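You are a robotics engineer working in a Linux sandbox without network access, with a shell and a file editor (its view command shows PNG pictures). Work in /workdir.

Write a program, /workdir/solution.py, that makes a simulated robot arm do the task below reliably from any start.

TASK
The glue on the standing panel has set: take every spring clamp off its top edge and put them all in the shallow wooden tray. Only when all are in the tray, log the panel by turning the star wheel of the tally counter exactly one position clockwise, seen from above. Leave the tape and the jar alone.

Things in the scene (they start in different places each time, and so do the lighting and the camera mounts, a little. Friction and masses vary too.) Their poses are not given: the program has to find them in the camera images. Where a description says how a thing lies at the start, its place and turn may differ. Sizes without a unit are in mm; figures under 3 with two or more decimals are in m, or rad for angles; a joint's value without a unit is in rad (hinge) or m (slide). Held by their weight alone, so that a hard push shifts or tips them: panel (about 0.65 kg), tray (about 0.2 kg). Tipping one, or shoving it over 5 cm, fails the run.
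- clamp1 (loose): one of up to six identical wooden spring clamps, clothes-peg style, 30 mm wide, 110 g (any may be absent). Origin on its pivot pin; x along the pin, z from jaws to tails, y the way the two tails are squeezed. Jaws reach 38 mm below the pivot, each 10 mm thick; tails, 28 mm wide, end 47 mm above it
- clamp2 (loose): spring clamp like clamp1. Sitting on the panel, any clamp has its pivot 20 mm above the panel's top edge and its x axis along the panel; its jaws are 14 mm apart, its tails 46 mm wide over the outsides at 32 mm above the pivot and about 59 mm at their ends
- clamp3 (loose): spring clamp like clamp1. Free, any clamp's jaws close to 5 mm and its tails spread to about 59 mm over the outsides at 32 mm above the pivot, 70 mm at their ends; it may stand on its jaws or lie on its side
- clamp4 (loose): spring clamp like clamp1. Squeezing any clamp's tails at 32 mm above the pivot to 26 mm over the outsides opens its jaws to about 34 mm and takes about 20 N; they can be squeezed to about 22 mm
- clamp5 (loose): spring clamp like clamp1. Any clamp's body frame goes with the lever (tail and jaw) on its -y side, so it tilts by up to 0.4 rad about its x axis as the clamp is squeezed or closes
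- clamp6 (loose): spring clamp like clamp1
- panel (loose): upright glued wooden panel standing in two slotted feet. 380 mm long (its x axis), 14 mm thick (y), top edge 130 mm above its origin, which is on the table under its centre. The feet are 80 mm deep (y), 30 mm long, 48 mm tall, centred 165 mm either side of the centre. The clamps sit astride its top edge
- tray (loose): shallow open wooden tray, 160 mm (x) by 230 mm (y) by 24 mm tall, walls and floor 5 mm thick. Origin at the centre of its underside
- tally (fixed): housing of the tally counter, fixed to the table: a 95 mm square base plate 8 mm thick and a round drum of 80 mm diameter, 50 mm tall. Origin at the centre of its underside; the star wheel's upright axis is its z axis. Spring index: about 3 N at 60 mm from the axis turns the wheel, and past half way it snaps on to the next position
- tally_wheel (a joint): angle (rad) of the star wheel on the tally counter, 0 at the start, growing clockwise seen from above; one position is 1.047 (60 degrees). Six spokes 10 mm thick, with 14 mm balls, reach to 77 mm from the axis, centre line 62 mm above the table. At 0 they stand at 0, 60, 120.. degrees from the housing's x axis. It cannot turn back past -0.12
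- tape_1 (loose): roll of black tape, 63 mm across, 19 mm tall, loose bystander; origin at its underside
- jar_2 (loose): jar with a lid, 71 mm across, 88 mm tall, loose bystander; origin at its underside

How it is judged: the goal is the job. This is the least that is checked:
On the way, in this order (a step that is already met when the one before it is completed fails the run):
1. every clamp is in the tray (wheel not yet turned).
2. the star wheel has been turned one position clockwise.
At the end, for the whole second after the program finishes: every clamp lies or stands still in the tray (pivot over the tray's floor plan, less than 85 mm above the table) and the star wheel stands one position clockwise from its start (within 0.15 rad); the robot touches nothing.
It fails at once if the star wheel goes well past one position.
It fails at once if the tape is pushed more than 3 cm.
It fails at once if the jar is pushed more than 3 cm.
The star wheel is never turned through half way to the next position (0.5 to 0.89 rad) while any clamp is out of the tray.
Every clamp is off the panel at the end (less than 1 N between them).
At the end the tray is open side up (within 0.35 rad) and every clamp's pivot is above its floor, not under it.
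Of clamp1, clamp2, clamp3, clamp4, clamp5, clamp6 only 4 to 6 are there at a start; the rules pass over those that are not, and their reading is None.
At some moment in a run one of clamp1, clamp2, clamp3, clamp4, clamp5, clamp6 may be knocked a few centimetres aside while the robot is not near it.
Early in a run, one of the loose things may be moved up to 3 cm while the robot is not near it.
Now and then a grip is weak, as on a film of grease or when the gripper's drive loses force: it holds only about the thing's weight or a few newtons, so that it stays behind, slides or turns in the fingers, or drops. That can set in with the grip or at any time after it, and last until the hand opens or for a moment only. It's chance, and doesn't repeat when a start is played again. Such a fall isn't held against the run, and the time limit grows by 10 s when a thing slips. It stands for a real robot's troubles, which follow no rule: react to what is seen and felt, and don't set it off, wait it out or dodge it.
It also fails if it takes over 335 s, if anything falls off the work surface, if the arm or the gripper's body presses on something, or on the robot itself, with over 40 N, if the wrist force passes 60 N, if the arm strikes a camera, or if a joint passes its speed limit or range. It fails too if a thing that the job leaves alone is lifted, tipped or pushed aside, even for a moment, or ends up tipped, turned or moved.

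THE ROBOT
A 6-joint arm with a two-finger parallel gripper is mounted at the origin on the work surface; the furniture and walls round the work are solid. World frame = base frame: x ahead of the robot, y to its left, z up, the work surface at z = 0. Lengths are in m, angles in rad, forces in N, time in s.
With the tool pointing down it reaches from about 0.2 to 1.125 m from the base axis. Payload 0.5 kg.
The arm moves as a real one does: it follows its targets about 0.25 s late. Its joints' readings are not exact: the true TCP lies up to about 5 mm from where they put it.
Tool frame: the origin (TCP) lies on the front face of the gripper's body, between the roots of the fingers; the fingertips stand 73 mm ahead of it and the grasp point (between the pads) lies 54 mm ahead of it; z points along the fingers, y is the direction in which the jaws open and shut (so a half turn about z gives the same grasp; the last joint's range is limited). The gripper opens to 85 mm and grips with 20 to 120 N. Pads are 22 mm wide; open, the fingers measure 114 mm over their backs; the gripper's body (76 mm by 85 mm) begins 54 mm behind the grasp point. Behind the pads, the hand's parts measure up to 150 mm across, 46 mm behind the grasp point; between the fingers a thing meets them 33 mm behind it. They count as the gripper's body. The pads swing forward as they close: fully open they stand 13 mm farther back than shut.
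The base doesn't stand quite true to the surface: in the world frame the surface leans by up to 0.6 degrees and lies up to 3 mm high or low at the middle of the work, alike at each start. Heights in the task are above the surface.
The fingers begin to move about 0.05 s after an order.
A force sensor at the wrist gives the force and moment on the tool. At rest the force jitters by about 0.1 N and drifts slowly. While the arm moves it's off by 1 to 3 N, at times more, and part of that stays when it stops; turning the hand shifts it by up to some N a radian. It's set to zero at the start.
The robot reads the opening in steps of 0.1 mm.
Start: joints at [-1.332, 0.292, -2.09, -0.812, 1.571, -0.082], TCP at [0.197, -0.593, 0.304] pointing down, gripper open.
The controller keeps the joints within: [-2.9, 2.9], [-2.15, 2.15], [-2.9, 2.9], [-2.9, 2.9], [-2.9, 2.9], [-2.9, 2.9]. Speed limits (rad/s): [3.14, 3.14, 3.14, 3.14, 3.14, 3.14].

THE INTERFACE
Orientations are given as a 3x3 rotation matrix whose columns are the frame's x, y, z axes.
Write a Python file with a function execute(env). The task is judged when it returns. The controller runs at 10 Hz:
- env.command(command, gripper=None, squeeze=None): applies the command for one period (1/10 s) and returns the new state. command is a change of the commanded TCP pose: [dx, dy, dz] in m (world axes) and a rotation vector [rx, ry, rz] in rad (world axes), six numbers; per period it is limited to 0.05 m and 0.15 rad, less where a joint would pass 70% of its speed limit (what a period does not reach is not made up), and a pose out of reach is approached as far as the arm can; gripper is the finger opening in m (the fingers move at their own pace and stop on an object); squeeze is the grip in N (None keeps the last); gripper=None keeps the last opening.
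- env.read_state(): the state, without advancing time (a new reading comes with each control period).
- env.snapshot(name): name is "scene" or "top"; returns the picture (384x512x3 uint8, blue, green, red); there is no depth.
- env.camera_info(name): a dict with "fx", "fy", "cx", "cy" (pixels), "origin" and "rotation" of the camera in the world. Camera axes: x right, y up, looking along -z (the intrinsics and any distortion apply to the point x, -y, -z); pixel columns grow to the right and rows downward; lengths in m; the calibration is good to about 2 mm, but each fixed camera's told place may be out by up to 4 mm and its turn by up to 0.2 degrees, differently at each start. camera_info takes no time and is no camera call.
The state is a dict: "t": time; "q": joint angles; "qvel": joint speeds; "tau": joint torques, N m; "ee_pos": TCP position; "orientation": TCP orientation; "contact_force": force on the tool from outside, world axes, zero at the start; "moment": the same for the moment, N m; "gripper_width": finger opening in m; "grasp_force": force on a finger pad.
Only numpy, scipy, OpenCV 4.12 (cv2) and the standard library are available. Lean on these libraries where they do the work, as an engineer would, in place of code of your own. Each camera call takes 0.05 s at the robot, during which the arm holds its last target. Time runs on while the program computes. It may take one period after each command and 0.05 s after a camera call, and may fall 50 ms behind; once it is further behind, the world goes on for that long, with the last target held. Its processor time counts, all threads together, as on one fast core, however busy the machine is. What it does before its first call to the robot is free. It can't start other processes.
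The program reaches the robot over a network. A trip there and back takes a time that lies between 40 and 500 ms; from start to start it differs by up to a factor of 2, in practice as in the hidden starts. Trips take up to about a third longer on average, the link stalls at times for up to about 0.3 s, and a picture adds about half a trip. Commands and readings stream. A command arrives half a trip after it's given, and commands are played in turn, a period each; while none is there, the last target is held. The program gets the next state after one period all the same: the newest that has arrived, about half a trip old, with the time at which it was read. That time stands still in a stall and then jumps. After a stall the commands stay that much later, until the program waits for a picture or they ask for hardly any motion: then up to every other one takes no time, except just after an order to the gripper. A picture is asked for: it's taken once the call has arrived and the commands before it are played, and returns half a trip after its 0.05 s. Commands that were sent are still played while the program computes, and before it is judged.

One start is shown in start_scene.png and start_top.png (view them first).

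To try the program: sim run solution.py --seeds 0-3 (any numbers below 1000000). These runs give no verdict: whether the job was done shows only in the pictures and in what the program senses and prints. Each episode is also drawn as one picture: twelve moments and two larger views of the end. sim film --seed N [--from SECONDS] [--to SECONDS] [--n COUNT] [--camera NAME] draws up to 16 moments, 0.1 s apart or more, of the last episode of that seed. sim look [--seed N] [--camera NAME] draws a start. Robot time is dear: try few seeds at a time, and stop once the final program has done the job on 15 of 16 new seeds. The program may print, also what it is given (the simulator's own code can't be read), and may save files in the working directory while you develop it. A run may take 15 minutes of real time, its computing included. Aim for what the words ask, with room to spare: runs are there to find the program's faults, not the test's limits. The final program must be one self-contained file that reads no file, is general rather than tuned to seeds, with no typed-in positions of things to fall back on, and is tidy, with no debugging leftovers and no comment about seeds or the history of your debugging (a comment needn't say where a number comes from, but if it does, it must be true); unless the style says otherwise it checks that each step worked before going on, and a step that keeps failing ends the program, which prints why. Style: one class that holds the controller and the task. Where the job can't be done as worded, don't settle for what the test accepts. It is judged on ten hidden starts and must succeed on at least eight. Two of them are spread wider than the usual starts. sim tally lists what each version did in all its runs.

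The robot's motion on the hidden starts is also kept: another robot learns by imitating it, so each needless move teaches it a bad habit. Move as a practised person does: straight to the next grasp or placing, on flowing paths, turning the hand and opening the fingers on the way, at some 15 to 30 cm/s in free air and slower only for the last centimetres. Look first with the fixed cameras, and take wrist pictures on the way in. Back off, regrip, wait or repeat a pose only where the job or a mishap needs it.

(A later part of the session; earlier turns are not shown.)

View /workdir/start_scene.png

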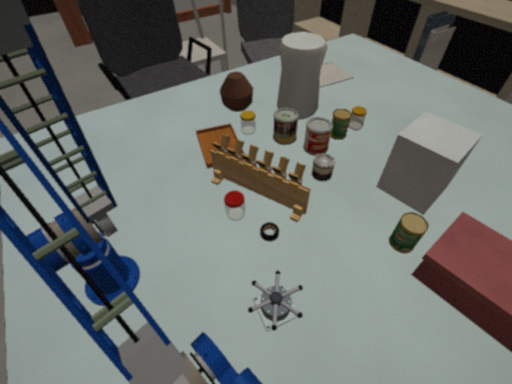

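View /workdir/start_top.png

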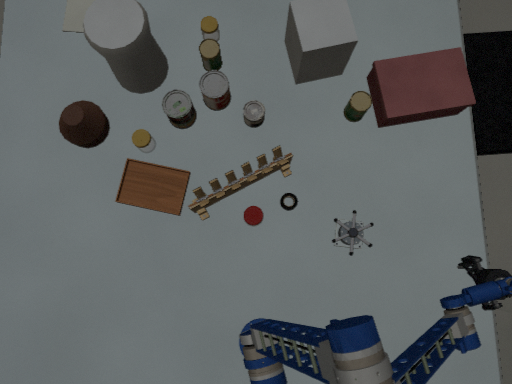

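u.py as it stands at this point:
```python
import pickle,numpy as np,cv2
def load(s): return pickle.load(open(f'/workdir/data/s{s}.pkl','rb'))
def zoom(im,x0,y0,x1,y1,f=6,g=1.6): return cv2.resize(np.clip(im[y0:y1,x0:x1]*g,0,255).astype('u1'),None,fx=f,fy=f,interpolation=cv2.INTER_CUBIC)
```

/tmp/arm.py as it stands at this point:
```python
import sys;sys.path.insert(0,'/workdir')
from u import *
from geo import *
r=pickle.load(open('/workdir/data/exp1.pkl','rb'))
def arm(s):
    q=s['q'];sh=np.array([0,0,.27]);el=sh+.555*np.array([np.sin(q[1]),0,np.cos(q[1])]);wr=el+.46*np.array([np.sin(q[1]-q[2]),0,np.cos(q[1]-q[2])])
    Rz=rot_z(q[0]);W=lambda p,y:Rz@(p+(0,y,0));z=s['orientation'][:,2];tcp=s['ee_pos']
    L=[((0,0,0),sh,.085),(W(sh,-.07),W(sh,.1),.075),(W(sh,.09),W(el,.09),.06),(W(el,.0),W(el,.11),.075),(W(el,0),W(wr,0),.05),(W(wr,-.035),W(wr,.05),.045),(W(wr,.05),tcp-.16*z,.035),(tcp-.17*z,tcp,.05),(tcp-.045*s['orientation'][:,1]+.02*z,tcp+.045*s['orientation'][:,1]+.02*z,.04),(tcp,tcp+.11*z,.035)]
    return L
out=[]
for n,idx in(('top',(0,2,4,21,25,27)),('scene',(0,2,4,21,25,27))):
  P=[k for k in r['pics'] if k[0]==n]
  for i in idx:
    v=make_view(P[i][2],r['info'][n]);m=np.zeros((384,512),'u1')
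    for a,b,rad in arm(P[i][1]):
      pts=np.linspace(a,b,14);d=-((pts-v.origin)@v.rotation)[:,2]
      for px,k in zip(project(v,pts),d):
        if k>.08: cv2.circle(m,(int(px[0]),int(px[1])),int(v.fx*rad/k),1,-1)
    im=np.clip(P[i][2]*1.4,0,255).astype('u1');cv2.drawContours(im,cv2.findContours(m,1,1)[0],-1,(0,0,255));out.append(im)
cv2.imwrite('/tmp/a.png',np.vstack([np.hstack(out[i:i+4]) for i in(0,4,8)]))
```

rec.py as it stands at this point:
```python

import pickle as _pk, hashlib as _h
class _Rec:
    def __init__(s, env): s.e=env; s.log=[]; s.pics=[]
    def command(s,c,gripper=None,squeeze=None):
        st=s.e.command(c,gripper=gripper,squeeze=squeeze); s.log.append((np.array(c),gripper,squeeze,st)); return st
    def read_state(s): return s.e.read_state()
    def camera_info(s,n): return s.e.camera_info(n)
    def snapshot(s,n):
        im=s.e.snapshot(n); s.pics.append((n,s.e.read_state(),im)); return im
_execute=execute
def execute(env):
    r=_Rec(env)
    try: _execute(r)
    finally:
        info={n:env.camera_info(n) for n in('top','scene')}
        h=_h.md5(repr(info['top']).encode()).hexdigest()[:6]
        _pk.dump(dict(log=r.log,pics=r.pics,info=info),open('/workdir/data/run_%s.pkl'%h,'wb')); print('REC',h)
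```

```bash
cd /workdir; cat > solution.py <<'E'
"""Take the spring clamps off the panel, stand them in the tray, then turn the tally wheel one position.

Things are located by fitting their silhouettes to the fixed cameras' pictures. Pictures are taken
while the fingers close or open, so the scene is checked twice per clamp at little cost in time.
Grasps, placings and paths are planned on a height map of what was found.

A plan pose is (x, y, yaw). A shape is an array of convex parts with eight corners each.
Hand positions are those of the grasp point.
"""
from collections import deque
from types import SimpleNamespace

import cv2
import numpy as np
from scipy.ndimage import map_coordinates
from scipy.spatial.transform import Rotation

# Robot
PERIOD = 0.1
GRASP_AHEAD = 0.054
SPEED = 0.28
ACCELERATION = 0.8
TURN_RADIUS = 0.21          # path length that one radian of hand rotation counts for
LEAD = 0.8                  # periods by which commands run ahead to offset the arm's lag
BUMP = 8.0                  # sudden change of wrist force that stops a move
SQUEEZE = 22.0
OPEN = 0.085
PINCHED = 0.026             # opening that holds a clamp's tails by its own spring
SHOULDER_Z, UPPER_ARM, FOREARM, WRIST_LINK, WRIST_DROP, SIDE_OFFSET = 0.245, 0.555, 0.46, 0.153, 0.135, 0.051

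# Task
SEAT_Z = 0.150              # pivot height of a clamp on the panel
TAIL_GRIP = 0.032           # above the pivot
PINCHED_HANG = 0.078        # from the grasp point down to the jaw tips
TRAY_FLOOR = 0.005
TRAY_INSIDE = np.array([0.075, 0.110])
SLOT_X, SLOT_Y = 0.048, 0.052
WHEEL_STEP = np.pi / 3
BALL_RADIUS, SPOKE_Z = 0.070, 0.062
PUSH_RADIUS, PUSH_Z = 0.063, 0.068
MAX_FAILURES = 4

# Pictures and height map
FINE = 3                    # silhouettes are drawn this many times finer than the picture
CELL = 0.002
MAP_CORNER = np.array([-0.2, -1.0])
MAP_SIZE = (750, 1000)
CLUTTER_HEIGHT = 0.14

UP = np.array([0.0, 0.0, 1.0])


def rot(vector):
    return cv2.Rodrigues(np.array(vector, float))[0]


def rot_z(angle):
    return rot((0.0, 0.0, angle))


def pointing_down(yaw):
    return rot_z(yaw) @ np.diag([1.0, -1.0, -1.0])


def wrap(angle, period=2 * np.pi):
    return (angle + period / 2) % period - period / 2


def placed(points, pose):
    return points @ rot_z(pose[2]).T + (pose[0], pose[1], 0.0)


def local(points, pose):
    return (points - np.array([pose[0], pose[1], 0.0])) @ rot_z(pose[2])


def box_mm(xs, ys, zs):
    return np.array([(x, y, z) for x in xs for y in ys for z in zs]) / 1000.0


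def drum_mm(diameter, height):
    """An upright cylinder, as three crossed boxes that span a twelve-sided prism."""
    part = box_mm(np.array([-0.5, 0.5]) * diameter, np.array([-0.14, 0.14]) * diameter, (0, height))
    return np.array([part @ rot_z(a).T for a in np.arange(6) * np.pi / 6])


def clamp_levers(squeeze):
    """A clamp's jaws and tails about its pivot, each lever turned by `squeeze` from its seat on the panel."""
    tail = np.array([(x, y, z) for x in (-14, 14) for y, z in ((2, 4), (23, 48), (9, 1), (30, 45))]) / 1000.0
    lever = np.array([box_mm((-15, 15), (7, 17), (-38, -2)), tail]) @ rot((squeeze, 0, 0)).T
    return np.concatenate([lever, lever * (1, -1, 1)])


def clamp_solid(squeeze):
    """The levers cut into slices, which follow their slope on a height map, and the pin."""
    levers = clamp_levers(squeeze)
    cuts = [levers[:, 0::2] + f * (levers[:, 1::2] - levers[:, 0::2]) for f in np.linspace(0, 1, 5)]
    slices = [np.concatenate(pair, axis=1) for pair in zip(cuts, cuts[1:])]
    return np.concatenate(slices + [[box_mm((-21, 21), (-4, 4), (-4, 4))]])


def hand_points(opening):
    """Points on the hand's outside in tool axes, from the grasp point."""
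    half, back = opening * 500, 13 * (opening / OPEN) ** 2
    rows = [(19 - back, 11, half, half + 9), (-back, 11, half, half + 15), (-18 - back, 14, half, half + 20),
            (-33, 20, 0, half + 28), (-46, 20, 0, 63 + back), (-54, 38, 0, 43), (-95, 42, 0, 43), (-140, 42, 0, 43)]
    return np.array([(x, side * y, z) for z, width, inner, outer in rows for side in (-1, 1)
                     for x in np.linspace(-width, width, 2 + width // 10)
                     for y in np.linspace(inner, outer, 2 + int(outer - inner) // 16)]) / 1000.0


PANEL = np.array([box_mm((-190, 190), (-7, 7), (10, 130))]
                 + [box_mm((x - 15, x + 15), ys, zs) for x in (-165, 165)
                    for ys, zs in (((-40, 40), (0, 12)), ((-19, 19), (0, 48)))])
TRAY = np.array([box_mm((-80, 80), (-115, 115), (0, 24))])
TRAY_WALLS = np.array([box_mm((75 * s, 80 * s), (-115, 115), (0, 24)) for s in (-1, 1)]
                      + [box_mm((-80, 80), (110 * s, 115 * s), (0, 24)) for s in (-1, 1)])
JAR, TAPE, TALLY = drum_mm(73, 88), drum_mm(64, 19), drum_mm(156, 75)
SEATED, SEATED_SOLID = clamp_levers(0.0) + SEAT_Z * UP, clamp_solid(0.0) + SEAT_Z * UP
FREE, FREE_SOLID, PINCHED_SOLID = clamp_levers(-0.12), clamp_solid(-0.12), clamp_solid(0.36)
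TAIL_POINTS = np.array([(x, side * (0.0055 + 0.021 * f), SEAT_Z + 0.0025 + 0.044 * f)
                        for x in np.linspace(-0.013, 0.013, 14) for side in (-1, 1) for f in (0.55, 0.7, 0.85, 0.95)])
# A free clamp rests on its jaws, on its tails, on its side or on one lever.
RESTS = [np.eye(3), rot((np.pi, 0, 0)), rot((0, np.pi / 2, 0)), rot((1.28, 0, 0))]


def project(view, points):
    p = (points - view.origin) @ view.rotation
    return np.stack([view.cx - view.fx * p[..., 0] / p[..., 2], view.cy + view.fy * p[..., 1] / p[..., 2]], -1)


def unproject(view, pixels, z):
    """Where the rays through pixels (column, row) meet the level z."""
    u, v = np.moveaxis(np.asarray(pixels, float), -1, 0)
    ray = np.stack([(u - view.cx) / view.fx, (view.cy - v) / view.fy, -np.ones_like(u)], -1) @ view.rotation.T
    return view.origin + ray * ((z - view.origin[2]) / ray[..., 2:])


def sample(view, image, points):
    return map_coordinates(image, np.moveaxis(project(view, points)[..., ::-1], -1, 0), order=1, output=float)


def silhouette(view, shape, scale):
    """The window of the picture, enlarged by `scale`, that a shape falls in, and its mask there."""
    pixels = (project(view, shape) + 0.5) * scale - 0.5
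    size = np.array(view.hidden.shape[::-1]) * scale
    low = np.clip(pixels.min((0, 1)).astype(int), 0, size - 1)
    high = np.clip(pixels.max((0, 1)).astype(int) + 2, low + 1, size)
    mask = np.zeros((high - low)[::-1], np.uint8)
    for corners in np.round((pixels - low) * 16).astype(np.int32):
        cv2.fillConvexPoly(mask, cv2.convexHull(corners), 1, shift=4)
    return np.s_[low[1]:high[1], low[0]:high[0]], mask


def grown(mask, pixels):
    kernel = np.ones((2 * abs(pixels) + 1,) * 2, np.uint8)
    return (cv2.dilate if pixels > 0 else cv2.erode)(mask.astype(np.uint8), kernel) > 0


def covered(view, shapes, grow=0):
    mask = np.zeros(view.hidden.shape, np.uint8)
    for shape in shapes:
        window, part = silhouette(view, shape, 1)
        mask[window] |= part
    return grown(mask, grow)


def refined(votes):
    return cv2.resize(votes.astype(np.float32), None, fx=FINE, fy=FINE)


def support(view, fine_votes, shape):
    """The sum of the votes under a shape's silhouette, in picture pixels."""
    window, mask = silhouette(view, shape, FINE)
    return cv2.mean(fine_votes[window], mask)[0] * cv2.countNonZero(mask) / FINE ** 2


def share_in_view(view, shape):
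    window, mask = silhouette(view, shape, 1)
    return 1.0 - view.hidden[window][mask > 0].mean() if mask.any() else 0.0


def blobs(mask, least):
    """The pixels (column, row) of each connected patch of at least `least` pixels, largest first."""
    _, labels, stats, _ = cv2.connectedComponentsWithStats(mask.astype(np.uint8))
    areas = stats[:, cv2.CC_STAT_AREA]
    return [np.argwhere(labels == i)[:, ::-1] for i in np.argsort(-areas) if i and areas[i] >= least]


def best_rectangle(view, patches, z, length, width):
    """The plan pose, x along its length, of the patch that comes closest to the given size."""
    rectangles = [cv2.minAreaRect(unproject(view, p, z)[:, :2].astype(np.float32)) for p in patches]
    (x, y), (a, b), angle = min(rectangles, key=lambda r: abs(max(r[1]) - length) + abs(min(r[1]) - width))
    return np.array([x, y, np.radians(angle) + (np.pi / 2 if b > a else 0.0)])


def climb(score, start, steps, halvings=4):
    """Pattern search for a maximum; silhouette scores are too stepped for gradient methods."""
    x, steps = np.array(start, float), np.array(steps, float)
    best = score(x)
    for _ in range(halvings):
        for _ in range(10):
            before = best
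            for step in np.diag(steps):
                for trial in (x + step, x - step):
                    value = score(trial)
                    if value > best:
                        x, best = trial, value
                        break
            if best == before:
                break
        steps /= 2
    return x, best


def rounded(corners, reach):
    """Dense points along a polyline whose corners are cut by parabolas."""
    corners = [corners[0]] + [b for a, b in zip(corners, corners[1:]) if np.linalg.norm(b - a) > 1e-4]
    points = [corners[0]]
    for i in range(1, len(corners) - 1):
        ends = []
        for j in (i - 1, i + 1):
            leg = corners[j] - corners[i]
            most = 0.8 if j in (0, len(corners) - 1) else 0.5
            ends.append(corners[i] + leg * min(most, reach / np.linalg.norm(leg)))
        t = np.linspace(0, 1, 12)[:, None]
        points.extend((1 - t) ** 2 * ends[0] + 2 * t * (1 - t) * corners[i] + t ** 2 * ends[1])
    return np.array(points + [corners[-1]])


def timed(path, speed):
    """One point of the path per period, easing in and out and through bends."""
    along = np.r_[0, np.cumsum(np.linalg.norm(np.diff(path, axis=0), axis=1))]
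    if along[-1] < 1e-4:
        return path[-1:]

    def at(s):
        return np.column_stack([np.interp(s, along, column) for column in path.T])

    s, ds = np.linspace(0, along[-1], 4 + int(along[-1] / 0.006), retstep=True)
    bend = np.r_[0, np.linalg.norm(np.diff(at(s), 2, axis=0), axis=1), 0] / ds ** 2
    limit = np.minimum(np.minimum(speed, 0.025 + 3.5 * (s[-1] - s)), np.sqrt(ACCELERATION / (bend + 1e-6)))
    limit[0] = 0.01
    v = np.sqrt((limit ** 2 + 2 * ACCELERATION * abs(s[:, None] - s)).min(1))
    t = np.r_[0, np.cumsum(2 * ds / (v[1:] + v[:-1]))]
    return at(np.interp(np.linspace(0, t[-1], 1 + int(np.ceil(t[-1] / PERIOD)))[1:], t, s))


def wrist_points(positions, rotations):
    """The wrist's two joint centres for hand poses."""
    tool = rotations[..., 2]
    outer = positions - (GRASP_AHEAD + WRIST_DROP) * tool
    azimuth = np.arctan2(outer[..., 1], outer[..., 0]) - SIDE_OFFSET / np.linalg.norm(outer[..., :2], axis=-1)
    link = np.cross(np.stack([-np.sin(azimuth), np.cos(azimuth), 0 * azimuth], -1), tool)
    return outer, outer + WRIST_LINK * link / np.linalg.norm(link, axis=-1, keepdims=True)


def cell(points):
    return (points[..., :2] - MAP_CORNER) / CELL


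def clearance(heights, positions, rotations, points):
    """For each hand pose, the sideways room (negative: overlap) that `points` and the wrist have from above."""
    outer, inner = wrist_points(positions, rotations)
    under_wrist = np.stack([outer + f * (inner - outer) - 0.045 * UP for f in (0.3, 0.65, 1.0)], 1)
    world = np.concatenate([positions[:, None] + points @ rotations.transpose(0, 2, 1), under_wrist], 1)
    radii = np.r_[np.zeros(len(points)), 0.03, 0.04, 0.09]
    cells = np.clip(np.round(cell(world)).astype(int), 0, np.array(MAP_SIZE) - 1)
    low = np.maximum(cells.min((0, 1)) - 50, 0)
    high = cells.max((0, 1)) + 50
    patch = heights[low[0]:high[0], low[1]:high[1]]
    levels = np.arange(0.0, 0.21, 0.01)
    room = np.ones((len(levels) + 1,) + patch.shape, np.float32)
    for i, level in enumerate(levels):
        solid = (patch > level + 0.002).astype(np.uint8)
        outside, inside = (cv2.distanceTransform(m, cv2.DIST_L2, 3) for m in (1 - solid, solid))
        room[i] = np.minimum(outside, 500) * CELL - inside * CELL
    layer = np.clip(world[..., 2] // 0.01, 0, len(levels)).astype(int)
    least = (room[layer, cells[..., 0] - low[0], cells[..., 1] - low[1]] - radii).min(1)
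    reachable = (np.linalg.norm(inner - SHOULDER_Z * UP, axis=1) > 0.175) & (inner[:, 2] > 0.07)
    return np.where(reachable, least, -1.0)


class ClampJob:
    """The controller and the task. A step that keeps failing raises RuntimeError with the reason."""

    def __init__(self, env):
        self.env = env
        self.state = env.read_state()
        self.rotation = self.state["orientation"]
        self.position = self.measured_position()
        self.forces = deque([self.state["contact_force"]], maxlen=6)
        self.opening = OPEN
        self.camera_shift = {"top": np.zeros(3), "scene": np.zeros(3)}
        self.ignored = {}               # per camera: wood-coloured pixels that belong to the clutter
        self.clutter = np.zeros(MAP_SIZE, np.float32)
        self.panel = self.tray = self.wheel = self.jar = self.tape = None
        self.count = 0
        self.seated = []                # places of the clamps along the panel
        self.loose = []                 # clamps off the panel, in the tray or astray
        self.held = None
        self.last_known = None          # where to look for a clamp that has gone missing
        self.pick_yaw = self.place_yaw = None
        self.slots = []
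        self.misses = []                # by how much clamps were seen to stand off where they were aimed

    # ------------------------------------------------------------------ task

    def run(self):
        self.survey()
        self.clear_clamps()
        self.turn_wheel()
        while not self.all_in_tray():
            self.clear_clamps()
            self.look_from_aside(self.tray)
        print(f"done: {self.count} clamps in the tray, wheel turned one position")

    def clear_clamps(self):
        failures, fewest = 0, self.count + 1
        while True:
            self.find_missing()
            left = self.count - sum(map(self.in_tray, self.loose))
            if not left:
                return
            failures, fewest = (0, left) if left < fewest else (failures + 1, fewest)
            if failures > 2 * MAX_FAILURES or self.state["t"] > 300:
                raise RuntimeError(f"{left} clamp(s) still out of the tray after repeated tries")
            if self.pick(self.choose_grasp()):
                self.put_in_tray()

    def choose_grasp(self):
        """A stray clamp that the hand has room for, else the seated clamp nearest to the tray."""
        strays = [self.plan_stray_grasp(c) for c in self.loose if not self.in_tray(c)]
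        best = max(strays, key=lambda g: g.room, default=None)
        if best and (best.room > 0.003 or not self.seated):
            if best.room < -0.012:
                raise RuntimeError("a fallen clamp lies where the hand cannot reach it")
            return best
        return self.seated_grasp(min(self.seated, key=lambda s: np.linalg.norm(self.seat(s)[:2] - self.tray[:2])))

    def seated_grasp(self, place):
        yaw = self.pick_yaw + wrap(self.panel[2] - self.pick_yaw, np.pi)
        return SimpleNamespace(position=self.seat(place) + TAIL_GRIP * UP, rotation=pointing_down(yaw),
                               opening=OPEN, closed=PINCHED, place=place, clamp=None)

    def pick(self, grasp):
        """Go to a clamp and close on it; the tray is checked while the fingers close."""
        self.set_gripper(grasp.opening)
        if not self.loose and grasp.clamp is None:
            # Things are most likely to have been moved since the survey: check on the way in.
            self.travel(grasp.position + 0.075 * UP, grasp.rotation, entry=0.0)
            self.track_panel(self.look("top"))
            grasp = self.seated_grasp(min(self.seated, key=lambda s: abs(s - grasp.place), default=grasp.place))
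            outcome = self.follow([grasp.position], grasp.rotation)
        else:
            outcome = self.travel(grasp.position, grasp.rotation)
        if grasp.clamp is None:
            self.seated = [s for s in self.seated if s != grasp.place]
        else:
            self.loose = [c for c in self.loose if c is not grasp.clamp]
        self.last_known = grasp.position
        if outcome == "bump" and self.position[2] > grasp.position[2] + 0.012:
            print("the hand met something on its way to a clamp")
            return False
        self.held = grasp
        self.hold(1)
        self.set_gripper(grasp.closed)
        self.hold(1)
        self.update(self.look("top"))
        self.wait_for_fingers()
        if not self.holding() or self.state["gripper_width"] > 0.048:
            print(f"no firm hold on the clamp (opening {self.state['gripper_width']:.3f})")
            self.let_go()
            return False
        return True

    def put_in_tray(self):
        """Carry the held clamp to a free place and release it; the panel is checked while the fingers open."""
        grasp = self.held
        for _ in range(MAX_FAILURES):
            spot = self.plan_spot(grasp)
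            outcome = self.travel(spot.position, spot.rotation, hang=spot.hang)
            if outcome == "lost":
                print("the clamp slipped from the fingers")
                self.last_known = self.measured_position()
                self.let_go()
                return
            if outcome == "done" or np.linalg.norm(self.position - spot.position) < 0.025:
                break
            print("the clamp met something on its way to the tray")
            self.look_from_aside(self.tray)
        else:
            raise RuntimeError("the way into the tray stays blocked")
        # The pads draw back as they open and would lift the clamp, so the hand sinks meanwhile.
        self.set_gripper(spot.opening)
        for _ in range(3):
            self.step(self.position - spot.sink / 3 * UP, self.rotation)
        self.held = None
        self.loose.append(spot.clamp)
        self.update(self.look("top"))
        self.wait_for_fingers()

    def let_go(self):
        opening, self.held = self.held.opening, None
        self.set_gripper(opening)
        self.hold(1)
        self.wait_for_fingers()

    def turn_wheel(self):
        """Push one spoke round with the shut fingers, once every clamp has been seen in the tray."""
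        spoke, rotation = self.plan_push()
        turned = 0.0
        for _ in range(MAX_FAILURES):
            start = spoke - turned + WHEEL_STEP / 2
            self.opening = 0.0
            if self.travel(self.push_point(start), rotation, shut_on_the_way=True) != "done":
                raise RuntimeError("the fingers met something between the wheel's spokes")
            if not self.all_in_tray(from_here=True):
                self.clear_clamps()
                self.look_from_aside(self.tray)
                continue
            arc = [self.push_point(a) for a in np.linspace(start, spoke - WHEEL_STEP / 2 - 0.05, 10)[1:]]
            moments = [self.state["moment"]]
            self.follow(arc, rotation, speed=0.06, each=lambda: moments.append(self.state["moment"]))
            self.hold(2)
            felt = np.linalg.norm(np.array(moments) - moments[0], axis=1).max() > 0.12
            self.follow([self.position + 0.10 * UP], rotation)
            self.hold(1)
            short = wrap(self.wheel_angle() - spoke, WHEEL_STEP)
            if (felt or turned) and abs(short) < 0.1:
                return
            turned = -short % WHEEL_STEP if abs(short) >= 0.1 else 0.0
            print(f"the wheel stands at {turned:.2f} rad; pushing again")
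        raise RuntimeError("the wheel does not go on to its next position")

    def all_in_tray(self, from_here=False):
        """Whether fresh pictures show every clamp in the tray."""
        self.update(self.look("top"))
        if not all(c.seen for c in self.loose):
            self.confirm_loose(self.look("scene"))
        if not all(c.seen for c in self.loose) and not from_here:
            self.look_from_aside(self.tray)
        return len(self.loose) == self.count and all(map(self.in_tray, self.loose))

    def find_missing(self):
        """Move the arm out of the cameras' way until every clamp is accounted for."""
        for swing in (0.5, 0.9, -0.7):
            if self.missing():
                self.look_from_aside(self.last_known, swing)
        if self.missing():
            raise RuntimeError(f"{self.missing()} clamp(s) cannot be found")

    def look_from_aside(self, target, swing=0.5):
        azimuth = min(np.arctan2(target[1], target[0]) + swing, 1.35)
        turn = azimuth - np.arctan2(self.position[1], self.position[0])
        radius = np.clip(np.linalg.norm(self.position[:2]), 0.45, 0.55)
        position = np.array([radius * np.cos(azimuth), radius * np.sin(azimuth), 0.24])
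        rotation = rot_z(turn) @ self.rotation if self.held else self.easier(position, pointing_down(self.yaw()))
        self.travel(position, rotation, hang=PINCHED_HANG if self.held else 0.02, entry=0.0)
        self.hold(1)
        self.update(self.look("top"))

    # -------------------------------------------------------------- planning

    def seat(self, place):
        return placed(np.array([place, 0.0, SEAT_Z]), self.panel)

    def missing(self):
        return max(self.count - len(self.seated) - len(self.loose) - bool(self.held), 0)

    def in_tray(self, clamp):
        return bool(np.all(abs(local(clamp.pivot, self.tray)[:2]) < TRAY_INSIDE - 0.003) and clamp.pivot[2] < 0.075)

    def floor_under(self, point):
        return TRAY_FLOOR * np.all(abs(local(point, self.tray)[:2]) < TRAY_INSIDE + 0.005)

    def height_map(self):
        shapes = [placed(PANEL, self.panel), placed(TRAY_WALLS, self.tray), placed(TALLY, self.wheel)]
        shapes += [placed(shape, pose) for shape, pose in ((JAR, self.jar), (TAPE, self.tape)) if pose is not None]
        shapes += [placed(SEATED_SOLID + (s, 0, 0), self.panel) for s in self.seated]
        shapes += [FREE_SOLID @ c.rotation.T + c.pivot for c in self.loose]
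        parts = np.concatenate(shapes)
        tops = parts[:, :, 2].max(1)
        outlines = np.round(cell(parts)[..., ::-1] * 16).astype(np.int32)
        heights = np.zeros(MAP_SIZE, np.float32)
        for i in np.argsort(tops):
            cv2.fillConvexPoly(heights, cv2.convexHull(outlines[i]), float(tops[i]), shift=4)
        return np.maximum(heights, self.clutter)

    def plan_stray_grasp(self, clamp):
        """The roomiest way to pinch a fallen clamp, along whichever of its axes lies level."""
        options = []
        for axis, along, opening, closed in ((1, TAIL_GRIP, OPEN, PINCHED), (1, -0.016, 0.056, 0.0),
                                             (0, -0.02, 0.056, 0.0), (0, -0.02, 0.046, 0.0)):
            across = clamp.rotation[:, axis]
            if abs(across[2]) > 0.6:
                continue
            point = clamp.pivot + along * clamp.rotation[:, 2]
            for tilt in (0.0, -0.25, 0.25, -0.5, 0.5):
                rotation = pointing_down(np.arctan2(across[1], across[0]) + np.pi / 2) @ rot((0, tilt, 0))
                tips = self.floor_under(point) + 0.007 + 0.018 * np.cos(tilt) + 0.011 * abs(np.sin(tilt))
                position = np.r_[point[:2], max(point[2], tips)]
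                options.append(SimpleNamespace(position=position, rotation=rotation, opening=opening,
                                               closed=closed, clamp=clamp, cost=0.01 * abs(tilt)))
        heights = self.height_map()
        for opening in {g.opening for g in options}:
            group = [g for g in options if g.opening == opening]
            rooms = clearance(heights, np.array([g.position for g in group]), np.array([g.rotation for g in group]),
                              hand_points(opening))
            for grasp, room in zip(group, rooms):
                grasp.room = room
        best = max(options, key=lambda g: min(g.room, 0.01) - g.cost)
        best.rotation = self.easier(best.position, best.rotation)
        return best

    def plan_spot(self, grasp):
        """Where to release the held clamp: the next free slot, or else wherever the tray has most room."""
        if grasp.clamp is None:
            pivot, attitude = np.array([0, 0, PINCHED_HANG - 0.038]), pointing_down(0.0)
        else:
            pivot = (grasp.clamp.pivot - grasp.position) @ grasp.rotation
            attitude = grasp.rotation.T @ grasp.clamp.rotation
        opening = min(grasp.opening, 0.08) if grasp.closed else 0.044
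        load = np.unique((PINCHED_SOLID if grasp.closed else FREE_SOLID).reshape(-1, 3), axis=0) @ attitude.T + pivot
        points = np.concatenate([load, hand_points(opening)])
        hang = PINCHED_HANG if grasp.clamp is None else -(points @ grasp.rotation[2]).min()
        upright = (grasp.rotation @ attitude)[2, 2] > 0.9
        heights = self.height_map()
        yaw_now = np.arctan2(grasp.rotation[1, 1], grasp.rotation[0, 1]) + np.pi / 2

        def rate(places, yaws, drops):
            """Hand poses that put the pivot over `places` in the tray, and the room each has."""
            rotations = np.array([rot_z(yaw - yaw_now) @ grasp.rotation for yaw in yaws])
            i, j, k = np.indices((len(places), len(yaws), len(drops))).reshape(3, -1)
            positions = placed(np.c_[places, np.zeros(len(places))], self.tray)[i] - rotations[j] @ pivot
            positions[:, 2] = TRAY_FLOOR + hang + np.array(drops)[k]
            return positions, rotations[j], clearance(heights, positions, rotations[j], points), i, k

        bias, room = np.zeros(3), np.array([-1.0])
        if upright:
            nudges = np.mgrid[-3:4, -1:2].reshape(2, -1).T * (0.003, 0.005)
            places = (np.array(self.slots)[:, None] + nudges).reshape(-1, 2)
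            yaw = self.place_yaw + wrap(self.tray[2] - self.place_yaw, np.pi)
            positions, rotations, room, i, _ = rate(places, [yaw], [0.003])
            merit = (np.minimum(room, 0.01) - 0.3 * np.linalg.norm(nudges, axis=1)[i % len(nudges)]
                     - i // len(nudges) - 10 * (room < 0.003))
        if room.max() >= 0.003:
            if grasp.clamp is None and self.misses:
                bias = np.median(self.misses, axis=0)
        else:
            places = np.mgrid[-5:6, -8:9].reshape(2, -1).T * 0.01
            drops = np.array([0.003] if upright else [0.004, 0.02, 0.035])
            positions, rotations, room, i, k = rate(places, self.tray[2] + np.arange(12) * np.pi / 6, drops)
            overhang = abs(local(positions[:, None] + load[::5] @ rotations.transpose(0, 2, 1), self.tray)[..., :2])
            room = np.minimum(room, (TRAY_INSIDE - overhang.max(1)).min(1))
            merit = np.minimum(room, 0.008) - 0.2 * drops[k] + 0.02 * np.linalg.norm(places[i], axis=1)
        best = merit.argmax()
        position, rotation = positions[best] - bias, rotations[best]
        landing = rotation @ attitude
        clamp = self.new_clamp(positions[best] + rotation @ pivot, landing)
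        clamp.pivot[2] = TRAY_FLOOR - (FREE @ landing[2]).min()
        if grasp.clamp is None and room[best] >= 0.003 and upright:
            clamp.aim = clamp.pivot - bias
        if abs(self.last_joint(position, rotation)) > 2.7 or grasp.clamp is not None:
            other = self.easier(position, rotation)
            if other is not rotation:
                position = position + (rotation - other) @ pivot * (1, 1, 0)
                rotation = other
        return SimpleNamespace(position=position, rotation=rotation, opening=opening, hang=hang, clamp=clamp,
                               sink=0.007 if grasp.closed and upright else 0.0)

    def push_point(self, angle):
        return placed(np.array([PUSH_RADIUS, 0.0, PUSH_Z]), (self.wheel[0], self.wheel[1], angle))

    def plan_push(self):
        """The spoke with room round it for which the hand travels and turns least."""
        heights = self.height_map()
        cv2.circle(heights, tuple(int(c) for c in cell(self.wheel)[::-1]), int(0.084 / CELL), 0.0, -1)
        spokes = self.wheel[2] + np.arange(6) * WHEEL_STEP
        positions = np.array([self.push_point(a + d) for a in spokes for d in (0.55, 0.0, -0.6)])
        rotations = [self.easier(self.push_point(a), pointing_down(a)) for a in spokes]
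        room = clearance(heights, positions, np.repeat(rotations, 3, 0), hand_points(0.0)).reshape(6, 3).min(1)
        effort = [np.linalg.norm(p - self.position) + 0.05 * self.turn_to(r) for p, r in zip(positions[::3], rotations)]
        best = np.argmax(np.minimum(room, 0.025) - 0.05 * np.array(effort))
        return spokes[best], rotations[best]

    def yaw(self):
        return np.arctan2(self.rotation[1, 1], self.rotation[0, 1]) + np.pi / 2

    def turn_to(self, rotation):
        return Rotation.from_matrix(rotation @ self.rotation.T).magnitude()

    @staticmethod
    def last_joint(position, rotation):
        """Roughly the last joint's angle at a hand pose."""
        return wrap(np.arctan2(position[1], position[0]) - 0.1 - np.arctan2(rotation[0, 1], -rotation[1, 1]))

    def easier(self, position, rotation):
        """Of a hand rotation and its half turn, the one that is near and leaves the last joint in range."""
        now = self.last_joint(self.position, self.rotation)

        def effort(r):
            joint = self.last_joint(position, r)
            return abs(joint - now) + 0.3 * abs(joint) + 10 * (abs(joint) > 2.5)

        return min((rotation, rotation @ rot_z(np.pi)), key=effort)

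    # ---------------------------------------------------------------- motion

    def measured_position(self):
        return self.state["ee_pos"] + GRASP_AHEAD * self.state["orientation"][:, 2]

    def set_gripper(self, opening):
        self.opening = opening

    def holding(self):
        return self.state["grasp_force"] > 2.0 or self.state["gripper_width"] > self.held.closed + 0.004

    def step(self, position, rotation, opening=None):
        shift = position - self.position - GRASP_AHEAD * (rotation[:, 2] - self.rotation[:, 2])
        turn = Rotation.from_matrix(rotation @ self.rotation.T).as_rotvec()
        self.state = self.env.command(np.r_[shift, turn], gripper=self.opening if opening is None else opening,
                                      squeeze=SQUEEZE)
        self.position, self.rotation = position, rotation
        self.forces.append(self.state["contact_force"])

    def hold(self, periods):
        for _ in range(periods):
            self.step(self.position, self.rotation)

    def wait_for_fingers(self):
        """Wait until the fingers have reached their opening or stand still on something."""
        self.state = self.env.read_state()
        for _ in range(15):
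            before = self.state
            if abs(before["gripper_width"] - self.opening) < 0.003:
                return
            self.hold(1)
            if (self.state["t"] > before["t"] and self.state["grasp_force"] > 2.0
                    and abs(self.state["gripper_width"] - before["gripper_width"]) < 0.0005):
                return

    def travel(self, goal, rotation, hang=0.02, entry=0.03, shut_on_the_way=False):
        """Rise, cross over whatever lies between with `hang` below the grasp point, and come down on the goal."""
        heights = self.height_map()
        line = np.linspace(self.position, goal, 15)
        reach = int(0.06 / CELL)
        line[:, 2] = [heights[i - reach:i + reach, j - reach:j + reach].max() + hang + 0.03
                      for i, j in np.maximum(cell(line).astype(int), reach)]
        line[0, 2] = max(line[0, 2], self.position[2])
        line[-1, 2] = max(line[-1, 2], goal[2] + entry)
        keep = [0]
        while keep[-1] < len(line) - 1:
            ahead = np.arange(len(line) - 1, keep[-1], -1)
            keep.append(ahead[np.argmax(np.round((line[ahead, 2] - line[keep[-1], 2]) / (ahead - keep[-1]), 6))])
        return self.follow([*line[keep], goal], rotation, progress=[*np.array(keep) / keep[-1], 1.0],
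                           keep_open=self.state["gripper_width"] if shut_on_the_way else None)

    def follow(self, corners, rotation, progress=None, speed=SPEED, each=None, keep_open=None):
        """Stream a smooth path through corners, at which the turn to `rotation` has made `progress`.

        Returns "done", or stops early with "bump" on contact or "lost" when the held clamp has gone.
        """
        start, origin = self.rotation, self.position
        spin = (self.last_joint(origin, start) - self.last_joint(corners[-1], rotation)
                + np.arctan2(corners[-1][1], corners[-1][0]) - np.arctan2(origin[1], origin[0]))
        tilt = Rotation.from_matrix(rot_z(-spin) @ rotation @ start.T).as_rotvec()
        span = max(np.hypot(spin, np.linalg.norm(tilt)) * TURN_RADIUS, 1e-6)
        progress = np.linspace(0, 1, len(corners) + 1)[1:] if progress is None else progress
        nodes = [np.r_[origin, 0.0]] + [np.r_[c, f * span] for c, f in zip(corners, progress)]
        points = timed(rounded(nodes, 0.05), speed)
        points[:-1] += LEAD * np.diff(points, axis=0)
        empty = 0
        for point in points:
            part = min(point[3] / span, 1.0)
            self.step(point[:3], rot_z(part * spin) @ rot(part * tilt) @ start, keep_open if part < 0.1 else None)
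            if each:
                each()
            if np.linalg.norm(self.forces[-1] - self.forces[0]) > BUMP:
                self.halt()
                return "bump"
            empty = empty + 1 if self.held and not self.holding() else 0
            if empty >= 2:
                self.hold(1)
                return "lost"
        return "done"

    def halt(self):
        """Take the target back to just above where the arm met resistance."""
        goal = self.measured_position() + 0.003 * UP
        for position in np.linspace(self.position, goal, 2 + int(np.linalg.norm(goal - self.position) / 0.04))[1:]:
            self.step(position, self.rotation)
        self.hold(self.forces.maxlen)

    # ------------------------------------------------------------ perception

    def look(self, name):
        """Take a picture and sort its pixels by colour, relative to the table's."""
        picture = self.env.snapshot(name)
        self.state = self.env.read_state()
        view = SimpleNamespace(name=name, **self.env.camera_info(name))
        view.origin = view.origin + self.camera_shift[name]
        view.hidden = self.arm_mask(view, picture.shape[:2])
        image = cv2.GaussianBlur(picture.astype(np.float32), (0, 0), 0.6)
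        middle = np.s_[100:330:4, 100:440:4]
        blue, green, red = cv2.split(image / np.median(image[middle][~view.hidden[middle]], axis=0))
        view.grey = (blue + green + red) / 3
        view.saturation = (red - blue) / (red + blue + 0.02)
        hue = (red - green) / np.maximum(red - blue, 0.02)
        view.red = (view.saturation > 0.25) & (hue > 0.8) & ~view.hidden
        tan = (hue > 0.27) & (hue < 0.74) & ~view.hidden
        view.wood = tan & (view.saturation > 0.1) & (red - blue > 0.08)
        full = np.maximum(cv2.dilate(view.saturation * view.wood, np.ones((3, 3))), 0.15)
        # Votes: +1 for wood, -1 for anything else, 0 where the arm or the jar's lid may cover wood.
        view.votes = (np.clip(2.5 * view.saturation / full, 0, 2) * tan - 1) * ~(view.hidden | view.red)
        view.fine_votes = refined(view.votes)
        return view

    def arm_mask(self, view, size):
        """The pixels that the arm and what it holds may cover, from capsules round its links."""
        q, tcp = self.state["q"], self.state["ee_pos"]
        _, across, tool = self.state["orientation"].T
        ahead, left, _ = rot_z(q[0]).T
        shoulder = SHOULDER_Z * UP
        elbow = shoulder + UPPER_ARM * (np.sin(q[1]) * ahead + np.cos(q[1]) * UP)
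        wrist = elbow + FOREARM * (np.sin(q[1] - q[2]) * ahead + np.cos(q[1] - q[2]) * UP)
        flange = tcp - WRIST_DROP * tool
        capsules = [(0 * UP, shoulder, 0.085), (shoulder - 0.07 * left, shoulder + 0.1 * left, 0.075),
                    (shoulder + 0.09 * left, elbow + 0.09 * left, 0.06), (elbow, elbow + 0.11 * left, 0.07),
                    (elbow, wrist, 0.05), (wrist - 0.04 * left, wrist + SIDE_OFFSET * left, 0.045),
                    (wrist + SIDE_OFFSET * left, flange, 0.035), (flange - 0.01 * tool, tcp, 0.05),
                    (tcp + 0.025 * tool - 0.045 * across, tcp + 0.025 * tool + 0.045 * across, 0.04),
                    (tcp, tcp + (0.11 if self.held else 0.05) * tool, 0.05 if self.held else 0.035)]
        mask = np.zeros(size, np.uint8)
        for a, b, radius in capsules:
            centres = np.linspace(a, b, 16)
            for (u, v), depth in zip(project(view, centres), (view.origin - centres) @ view.rotation[:, 2]):
                if depth > 0.08:
                    cv2.circle(mask, (int(u), int(v)), int(view.fx * radius / depth), 1, -1)
        return mask > 0

    @staticmethod
    def fit(view, shape, pose, least_gain=0.0):
        """The plan pose near `pose` at which the shape covers the wood best, if it gains enough."""
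        def score(p):
            return support(view, view.fine_votes, placed(shape, p))

        better, value = climb(score, pose, (0.008, 0.008, 0.05), 5)
        return better if value > score(pose) + least_gain else pose

    def panel_shape(self):
        return np.concatenate([PANEL] + [SEATED + (s, 0, 0) for s in self.seated])

    def survey(self):
        """Find everything from the start pose and make the two cameras agree."""
        top, scene = self.look("top"), self.look("scene")
        disc = cv2.getStructuringElement(cv2.MORPH_ELLIPSE, (31, 31))
        broad = blobs(cv2.morphologyEx(top.wood.astype(np.uint8), cv2.MORPH_OPEN, disc), 1500)
        if not broad:
            raise RuntimeError("the tray is not in sight")
        self.tray = self.fit(top, TRAY, best_rectangle(top, broad, 0.02, 0.23, 0.16) + (0, 0, np.pi / 2))
        rest = blobs(top.wood & ~covered(top, [placed(TRAY, self.tray)], 1), 400)
        if not rest:
            raise RuntimeError("the panel is not in sight")
        self.panel = self.fit(top, PANEL, best_rectangle(top, rest, 0.07, 0.39, 0.09))
        self.seated = self.seats_in_view(top)
        self.panel = self.fit(top, self.panel_shape(), self.panel)
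        self.seated = self.seats_in_view(top)
        self.count = len(self.seated)
        if not 4 <= self.count <= 6:
            raise RuntimeError(f"{self.count} clamps seen on the panel instead of 4 to 6")
        self.wheel = self.find_wheel(top)
        self.find_bystanders(top)

        gaps = [self.fit(scene, TRAY, self.tray) - self.tray, self.fit_wheel(scene, self.wheel) - self.wheel,
                self.fit(scene, self.panel_shape(), self.panel) - self.panel]
        shift = np.clip(np.median(gaps, axis=0), -0.012, 0.012) * (0.5, 0.5, 0.0)
        self.camera_shift = {"top": shift, "scene": -shift}
        top.origin, scene.origin = top.origin + shift, scene.origin - shift
        for pose in (self.tray, self.panel, self.wheel, self.jar, self.tape):
            if pose is not None:
                pose += shift
        woodwork = [placed(TRAY, self.tray), placed(self.panel_shape(), self.panel)]
        self.ignored = {v.name: grown((v.votes > 0) & ~covered(v, woodwork, 2), 1) for v in (top, scene)}
        self.map_clutter(top, woodwork)
        self.lay_out_tray()

    def lay_out_tray(self):
        """Two rows of three slots, the row far from the panel first, and the hand's yaws for the round trip."""
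        far = -SLOT_Y * np.sign(local(self.seat(0.0), self.tray)[1] or 1.0)
        self.slots = [(0, far), (SLOT_X, far), (-SLOT_X, far), (SLOT_X, -far), (0, -far), (-SLOT_X, -far)]

        def effort(yaws):
            joints = [np.arctan2(p[1], p[0]) - 0.1 - yaw for p, yaw in zip((self.panel, self.tray), yaws)]
            return abs(yaws[0] - yaws[1]) + 0.1 * abs(yaws[0] - wrap(self.yaw())) + 10 * (max(map(abs, joints)) > 2.35)

        turns = np.pi * np.arange(-1, 2)
        self.pick_yaw, self.place_yaw = min(((wrap(self.panel[2], np.pi) + a, wrap(self.tray[2], np.pi) + b)
                                             for a in turns for b in turns), key=effort)

    def map_clutter(self, top, woodwork):
        """Enter whatever is neither table nor a known thing as a tall obstacle."""
        known = woodwork + [placed(shape, pose) for shape, pose in
                            ((TALLY, self.wheel), (JAR, self.jar), (TAPE, self.tape)) if pose is not None]
        other = ((top.grey < 0.75) | (abs(top.saturation) > 0.05)) & ~covered(top, known, 3) & ~top.hidden
        other = grown(grown(grown(other, -1), 3), -2)
        corners = np.array([(0, 0), (0, 500), (500, 500), (500, 0)], np.float32)
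        pixels = project(top, np.c_[MAP_CORNER + corners[:, ::-1] * CELL, np.zeros(4)]).astype(np.float32)
        self.clutter = cv2.warpPerspective(other.astype(np.float32) * CLUTTER_HEIGHT,
                                           cv2.getPerspectiveTransform(pixels, corners), MAP_SIZE[::-1],
                                           flags=cv2.INTER_NEAREST)

    @staticmethod
    def dark_spots(view):
        spots = cv2.morphologyEx(view.grey, cv2.MORPH_BLACKHAT, np.ones((9, 9)))
        return cv2.GaussianBlur(spots, (0, 0), 0.9) * ~view.hidden

    @staticmethod
    def plan_view(view, image, z, step):
        """An image resampled on a level grid over the work area, and the grid."""
        x, y = np.mgrid[0.1:1.0:step, -0.7:0.7:step]
        grid = np.stack([x, y, np.full_like(x, z)], -1)
        return cv2.remap(image.astype(np.float32), project(view, grid).astype(np.float32), None, cv2.INTER_LINEAR), grid

    def find_wheel(self, top):
        """The wheel's plan pose, yaw along a spoke, from its ring of six dark balls."""
        step, rim = 0.003, 26
        plan, grid = self.plan_view(top, self.dark_spots(top), SPOKE_Z, step)

        def shifted(angle):
            i, j = rim + np.round(BALL_RADIUS / step * np.array([np.cos(angle), np.sin(angle)])).astype(int)
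            return plan[i:i + plan.shape[0] - 2 * rim, j:j + plan.shape[1] - 2 * rim]

        yaws = np.linspace(0, WHEEL_STEP, 16, endpoint=False)
        rings = np.array([[shifted(yaw + k * WHEEL_STEP) for k in range(6)] for yaw in yaws])
        match = rings.min(1) - np.roll(rings.mean(1), len(yaws) // 2, axis=0)
        k, i, j = np.unravel_index(match.argmax(), match.shape)
        if match.max() < 0.12:
            raise RuntimeError("the star wheel is not in sight")
        return self.fit_wheel(top, np.r_[grid[i + rim, j + rim, :2], yaws[k]])

    @staticmethod
    def balls(pose):
        angles = pose[2] + np.arange(6) * WHEEL_STEP
        return np.c_[pose[0] + BALL_RADIUS * np.cos(angles), pose[1] + BALL_RADIUS * np.sin(angles), [SPOKE_Z] * 6]

    def fit_wheel(self, view, pose):
        spots = self.dark_spots(view)
        return climb(lambda p: sample(view, spots, self.balls(p)).sum(), pose, (0.004, 0.004, 0.05))[0]

    def wheel_angle(self):
        """The direction of a spoke, from the balls that the arm leaves in view."""
        yaws = np.linspace(0, WHEEL_STEP, 60, endpoint=False)
        balls = np.array([self.balls((*self.wheel[:2], yaw)) for yaw in yaws])
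        match = 0.0
        for name in ("scene", "top"):
            view = self.look(name)
            match = match + sample(view, self.dark_spots(view), balls).sum(1)
            if match.max() - np.median(match) > 0.7:
                return yaws[match.argmax()]
        self.look_from_aside(self.wheel)
        return self.fit_wheel(top := self.look("top"), self.find_wheel(top))[2]

    def find_bystanders(self, top):
        """The jar by its red lid and the tape as a dark ring; one that is out of sight keeps its last pose."""
        for patch in blobs(top.red, 150):
            points = unproject(top, patch, 0.088)[:, :2].astype(np.float32)
            centre, radius = cv2.minEnclosingCircle(points)
            if 0.029 < radius < 0.042 and len(patch) > 230:
                self.jar = np.array([*centre, 0.0])
        step = 0.003
        plan, grid = self.plan_view(top, self.dark_spots(top) * (top.saturation < 0.15), 0.015, step)
        distance = np.hypot(*np.mgrid[-14:15, -14:15]) * step
        ring, off = abs(distance - 0.027) < 0.003, (distance < 0.012) | (abs(distance - 0.039) < 0.002)
        match = cv2.filter2D(plan, -1, ring / ring.sum() - off / off.sum())
        if match.max() > 0.25:
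            self.tape = grid[np.unravel_index(match.argmax(), match.shape)] * (1, 1, 0)

    def seats_in_view(self, top):
        """The places along the panel where a clamp's tails stick out from the panel's own silhouette."""
        places = np.arange(-0.19, 0.1901, 0.001)
        points = placed(TAIL_POINTS + places[:, None, None] * (1, 0, 0), self.panel)
        weight = sample(top, (~covered(top, [placed(PANEL, self.panel)])).astype(np.float32), points) > 0.99
        profile = (sample(top, top.votes, points) * weight).sum(1) / np.maximum(weight.sum(1), 10)
        found, rest = [], profile.copy()
        while rest.max() > 0.3:
            peak = rest.argmax()
            near = abs(places - places[peak]) < 0.008
            found.append(np.average(places[near], weights=np.maximum(profile[near] - profile[peak] + 0.25, 0)))
            rest[abs(places - found[-1]) < 0.029] = -1.0
        return found

    def track_panel(self, top):
        """Follow the panel and its clamps; a clamp that has left its place counts as missing."""
        if share_in_view(top, placed(PANEL, self.panel)) > 0.4:
            self.panel = self.fit(top, self.panel_shape(), self.panel, least_gain=40)
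        found, kept = self.seats_in_view(top), []
        for place in self.seated:
            near = [s for s in found if abs(s - place) < 0.012]
            if share_in_view(top, placed(SEATED * (1.4, 1, 1) + (place, 0, 0), self.panel)) < 0.98:
                kept.append(place)
            elif near:
                kept.append(near[0])
            else:
                self.last_known = self.seat(place)
        self.seated = kept

    def update(self, top):
        """Bring the whole scene up to date from a top picture, adding a scene picture if a clamp has moved."""
        if share_in_view(top, placed(TRAY, self.tray)) > 0.6:
            self.tray = self.fit(top, TRAY, self.tray, least_gain=40)
        self.track_panel(top)
        for clamp in self.loose:
            clamp.seen = False
        self.confirm_loose(top)
        if self.unexplained(top):
            self.find_bystanders(top)
            self.explain([top, self.look("scene")])

    @staticmethod
    def new_clamp(pivot, rotation):
        return SimpleNamespace(pivot=pivot, rotation=rotation, seen=False, aim=None)

    def clamp_votes(self, view, but=None):
        """Votes for a clamp that is not yet accounted for: +1 for its pale wood, -1 for table or tray."""
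        if not hasattr(view, "pale"):
            view.pale = np.where((view.votes < 0) & (view.grey < 0.6), 0.0, view.votes)
            tray = covered(view, [placed(TRAY, self.tray)])
            inside = grown(tray, -2)
            if (inside & view.wood).sum() > 100:
                saturation = np.percentile(view.saturation[inside & view.wood], 70)
                grey = np.median(view.grey[inside & view.wood])
                pale = np.clip((0.83 - view.saturation / saturation) / 0.08, -1, 1)
                view.pale[inside] = np.where((pale > 0) & (view.grey < 0.7 * grey), 0.0, pale)[inside]
                tray &= ~inside
            view.pale[grown(tray, 1) & ~inside | view.hidden | view.red | self.ignored[view.name]] = 0.0
        others = [FREE @ c.rotation.T + c.pivot for c in self.loose if c is not but]
        taken = covered(view, [placed(self.panel_shape(), self.panel)] + others, 1)
        return np.where(taken, np.minimum(view.pale, 0.0), view.pale)

    def confirm_loose(self, view):
        """Check each loose clamp that is in view against the picture; one that is not there counts as missing."""
        for clamp in [c for c in self.loose if not c.seen]:
            shape = FREE @ clamp.rotation.T + clamp.pivot
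            share = share_in_view(view, shape)
            if share < 0.6:
                continue
            votes = refined(self.clamp_votes(view, but=clamp))
            step = 0.003 if share > 0.95 and view.name == "top" else 0.0
            shift, score = climb(lambda d: support(view, votes, shape + (*d, 0.0)), (0, 0), (step, step), 3 if step else 0)
            if score > 0.25 * support(view, abs(votes), shape + (*shift, 0.0)):
                clamp.pivot, clamp.seen = clamp.pivot + (*shift, 0.0), True
                if clamp.aim is not None and step:
                    if np.linalg.norm(clamp.pivot - clamp.aim) < 0.014:
                        self.misses.append(clamp.pivot - clamp.aim)
                    clamp.aim = None
            elif view.name == "top":
                self.loose = [c for c in self.loose if c is not clamp]
                self.last_known = clamp.pivot

    def unexplained(self, view):
        """Patches of pale wood in the work area that nothing known accounts for, clear of the arm."""
        patches = blobs(grown(grown(grown(self.clamp_votes(view) > 0.3, 1), -2), 1), 30)
        near_arm = grown(view.hidden, 2)
        return [p for p in patches if not near_arm[p[:, 1], p[:, 0]].any()]

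    def explain(self, views):
        """Fit missing clamps, or known ones that have toppled, to the unexplained wood."""
        top = views[0]
        for _ in range(self.missing() + 1):
            patches = self.unexplained(top)
            if not patches:
                return
            middle = patches[0].mean(0)
            old = None
            if not self.missing():
                old = min(self.loose, key=lambda c: np.linalg.norm(project(top, c.pivot) - middle), default=None)
                if old is None or np.linalg.norm(project(top, old.pivot) - middle) > 30:
                    return
                middle = (middle + project(top, old.pivot)) / 2
            votes = [refined(self.clamp_votes(view, but=old)) for view in views]

            def score(shape):
                return sum(support(view, v, shape) for view, v in zip(views, votes))

            clamp, value = self.fit_loose(score, unproject(top, middle, 0.025))
            if old is not None:
                if value > score(FREE @ old.rotation.T + old.pivot) + 15:
                    self.loose = [clamp if c is old else c for c in self.loose]
                continue
            seats = [(score(placed(SEATED + (s, 0, 0), self.panel)), s) for s in self.seats_in_view(top)
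                     if all(abs(s - other) > 0.025 for other in self.seated)]
            if seats and max(seats)[0] > 0.9 * value:
                self.seated.append(max(seats)[1])
            elif value > 50:
                self.loose.append(clamp)

    def fit_loose(self, score, near):
        """The resting pose near a point that scores best; it leans on something only if that fits clearly better."""
        def pose(p, rest):
            x, y, yaw, roll, pitch, lift = np.r_[p, np.zeros(6 - len(p))]
            rotation = rot_z(yaw) @ rot((roll, pitch, 0.0)) @ rest
            pivot = np.array([x, y, abs(lift) - (FREE @ rotation[2]).min()])
            return pivot + self.floor_under(pivot) * UP, rotation

        def value(p, rest):
            pivot, rotation = pose(p, rest)
            return score(FREE @ rotation.T + pivot) - np.dot((10, 10, 700)[:len(p) - 3], np.abs(p[3:]))

        fits = []
        for rest in RESTS:
            yaws = np.linspace(0, np.pi if abs(rest[2, 2]) > 0.9 else 2 * np.pi, 6 if abs(rest[2, 2]) > 0.9 else 12, False)
            tries = [climb(lambda d: value((*d, yaw), rest), near[:2], (0.008, 0.008), 1) + (yaw,) for yaw in yaws]
            for xy, _, yaw in sorted(tries, key=lambda t: -t[1])[:2]:
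                fits.append(climb(lambda p: value(p, rest), (*xy, yaw), (0.005, 0.005, 0.2), 3) + (rest,))
        fits.sort(key=lambda f: -f[1])
        best, top_value, rest = fits[0]
        for start, _, attitude in fits[:3]:
            p, v = climb(lambda p: value(p, attitude), np.r_[start, 0, 0, 0], (0.004, 0.004, 0.15, 0.2, 0.2, 0.006), 3)
            if v > max(top_value, 1.12 * fits[0][1]):
                best, top_value, rest = p, v, attitude
        clamp = self.new_clamp(*pose(best, rest))
        clamp.seen = True
        return clamp, top_value


def execute(env):
    try:
        ClampJob(env).run()
    except RuntimeError as reason:
        print(f"stopped: {reason}")
E
cat > dbg.py <<'E'

np.set_printoptions(precision=1,suppress=True,linewidth=200)
def _desc(j):
    k=np.array([1e3,1e3,57.3])
    s='panel %s tray %s seated %s'%(j.panel*k,j.tray*k,np.sort(j.seated)*1e3)
    for c in j.loose: s+=' %s%s%s'%('*' if c.seen else '',(local(c.pivot,j.tray)*1e3).round().astype(int).tolist(),'' if c.rotation[2,2]>.95 else 'R%s'%c.rotation[2])
    return s
_J=[]
def _wrap(name):
    f=getattr(ClampJob,name)
    def g(self,*a,**k):
        r=f(self,*a,**k)
        if name=='survey': _J.append(self);print('wheel',self.wheel*1e3,'jar',self.jar is not None and self.jar*1e3,'tape',self.tape is not None and self.tape*1e3,'shift',self.camera_shift['top']*1e3)
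        if name in('update','survey'):
            self.env.notes.append((len(self.env.pics),name,__import__('copy').deepcopy({k:v for k,v in self.__dict__.items() if k not in('env','clutter','ignored')})))
            print('%.1f'%self.state['t'],name,_desc(self))
        elif name=='follow':
            if r!='done': print('%.1f'%self.state['t'],r,self.position*1e3)
        elif name=='plan_stray_grasp': print('  stray grasp',r.position*1e3,'room %.0f open %.0f tilt %.2f'%(r.room*1e3,r.opening*1e3,np.arccos(-r.rotation[2,2])))
        elif name=='explain': print('  explain')
        elif name=='wheel_angle': print('  wheel',wrap(r-self.wheel[2],WHEEL_STEP),'misses',np.array(self.misses)[:,:2].ravel()*1e3 if self.misses else '')
        return r
    setattr(ClampJob,name,g)
for _n in('update','survey','follow','plan_stray_grasp','explain','wheel_angle'): _wrap(_n)
E
sed -i 's/s.log=\[\]; s.pics=\[\]/s.log=[]; s.pics=[]; s.notes=[]/; s/dict(log=r.log,/dict(notes=r.notes,log=r.log,/' rec.py
cat > off.py <<'E'
import pickle,numpy as np,cv2,time
exec(open('/workdir/solution.py').read())
class Fake:
    def __init__(s,d): s.d=d
    def read_state(s): return s.d['state']
    def snapshot(s,n): return s.d[n][0]
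    def camera_info(s,n): return dict(s.d[n+'_info'])
if __name__=='__main__':
  np.set_printoptions(precision=1,suppress=True,linewidth=200);T=[]
  for s in range(20):
    j=ClampJob(Fake(pickle.load(open(f'/workdir/data/s{s}.pkl','rb'))));t=time.process_time();j.survey();t1=time.process_time()
    g=j.choose_grasp();j.held=g;sp=j.plan_spot(g);t2=time.process_time();j.held=None;j.update(j.look('top'));t3=time.process_time();a,R=j.plan_push()
    print(s,'%.2f %.2f %.2f'%(t1-t,t2-t1,t3-t2),j.count,np.sort(j.seated)*1e3,j.jar*1e3,j.tape is not None and j.tape*1e3,j.camera_shift['top']*1e3,'%.2f %.2f'%(j.pick_yaw,j.place_yaw),local(sp.position,j.tray)*1e3,len(j.unexplained(j.look('top'))))
    T.append(cv2.resize((j.height_map()[150:650,200:800][::-1,::-1]**.5*550).clip(0,255).astype('u1'),(400,333)))
  cv2.imwrite('/tmp/a.png',np.vstack([np.hstack(T[i:i+5]) for i in range(0,20,5)]))
E
python3 off.py
```

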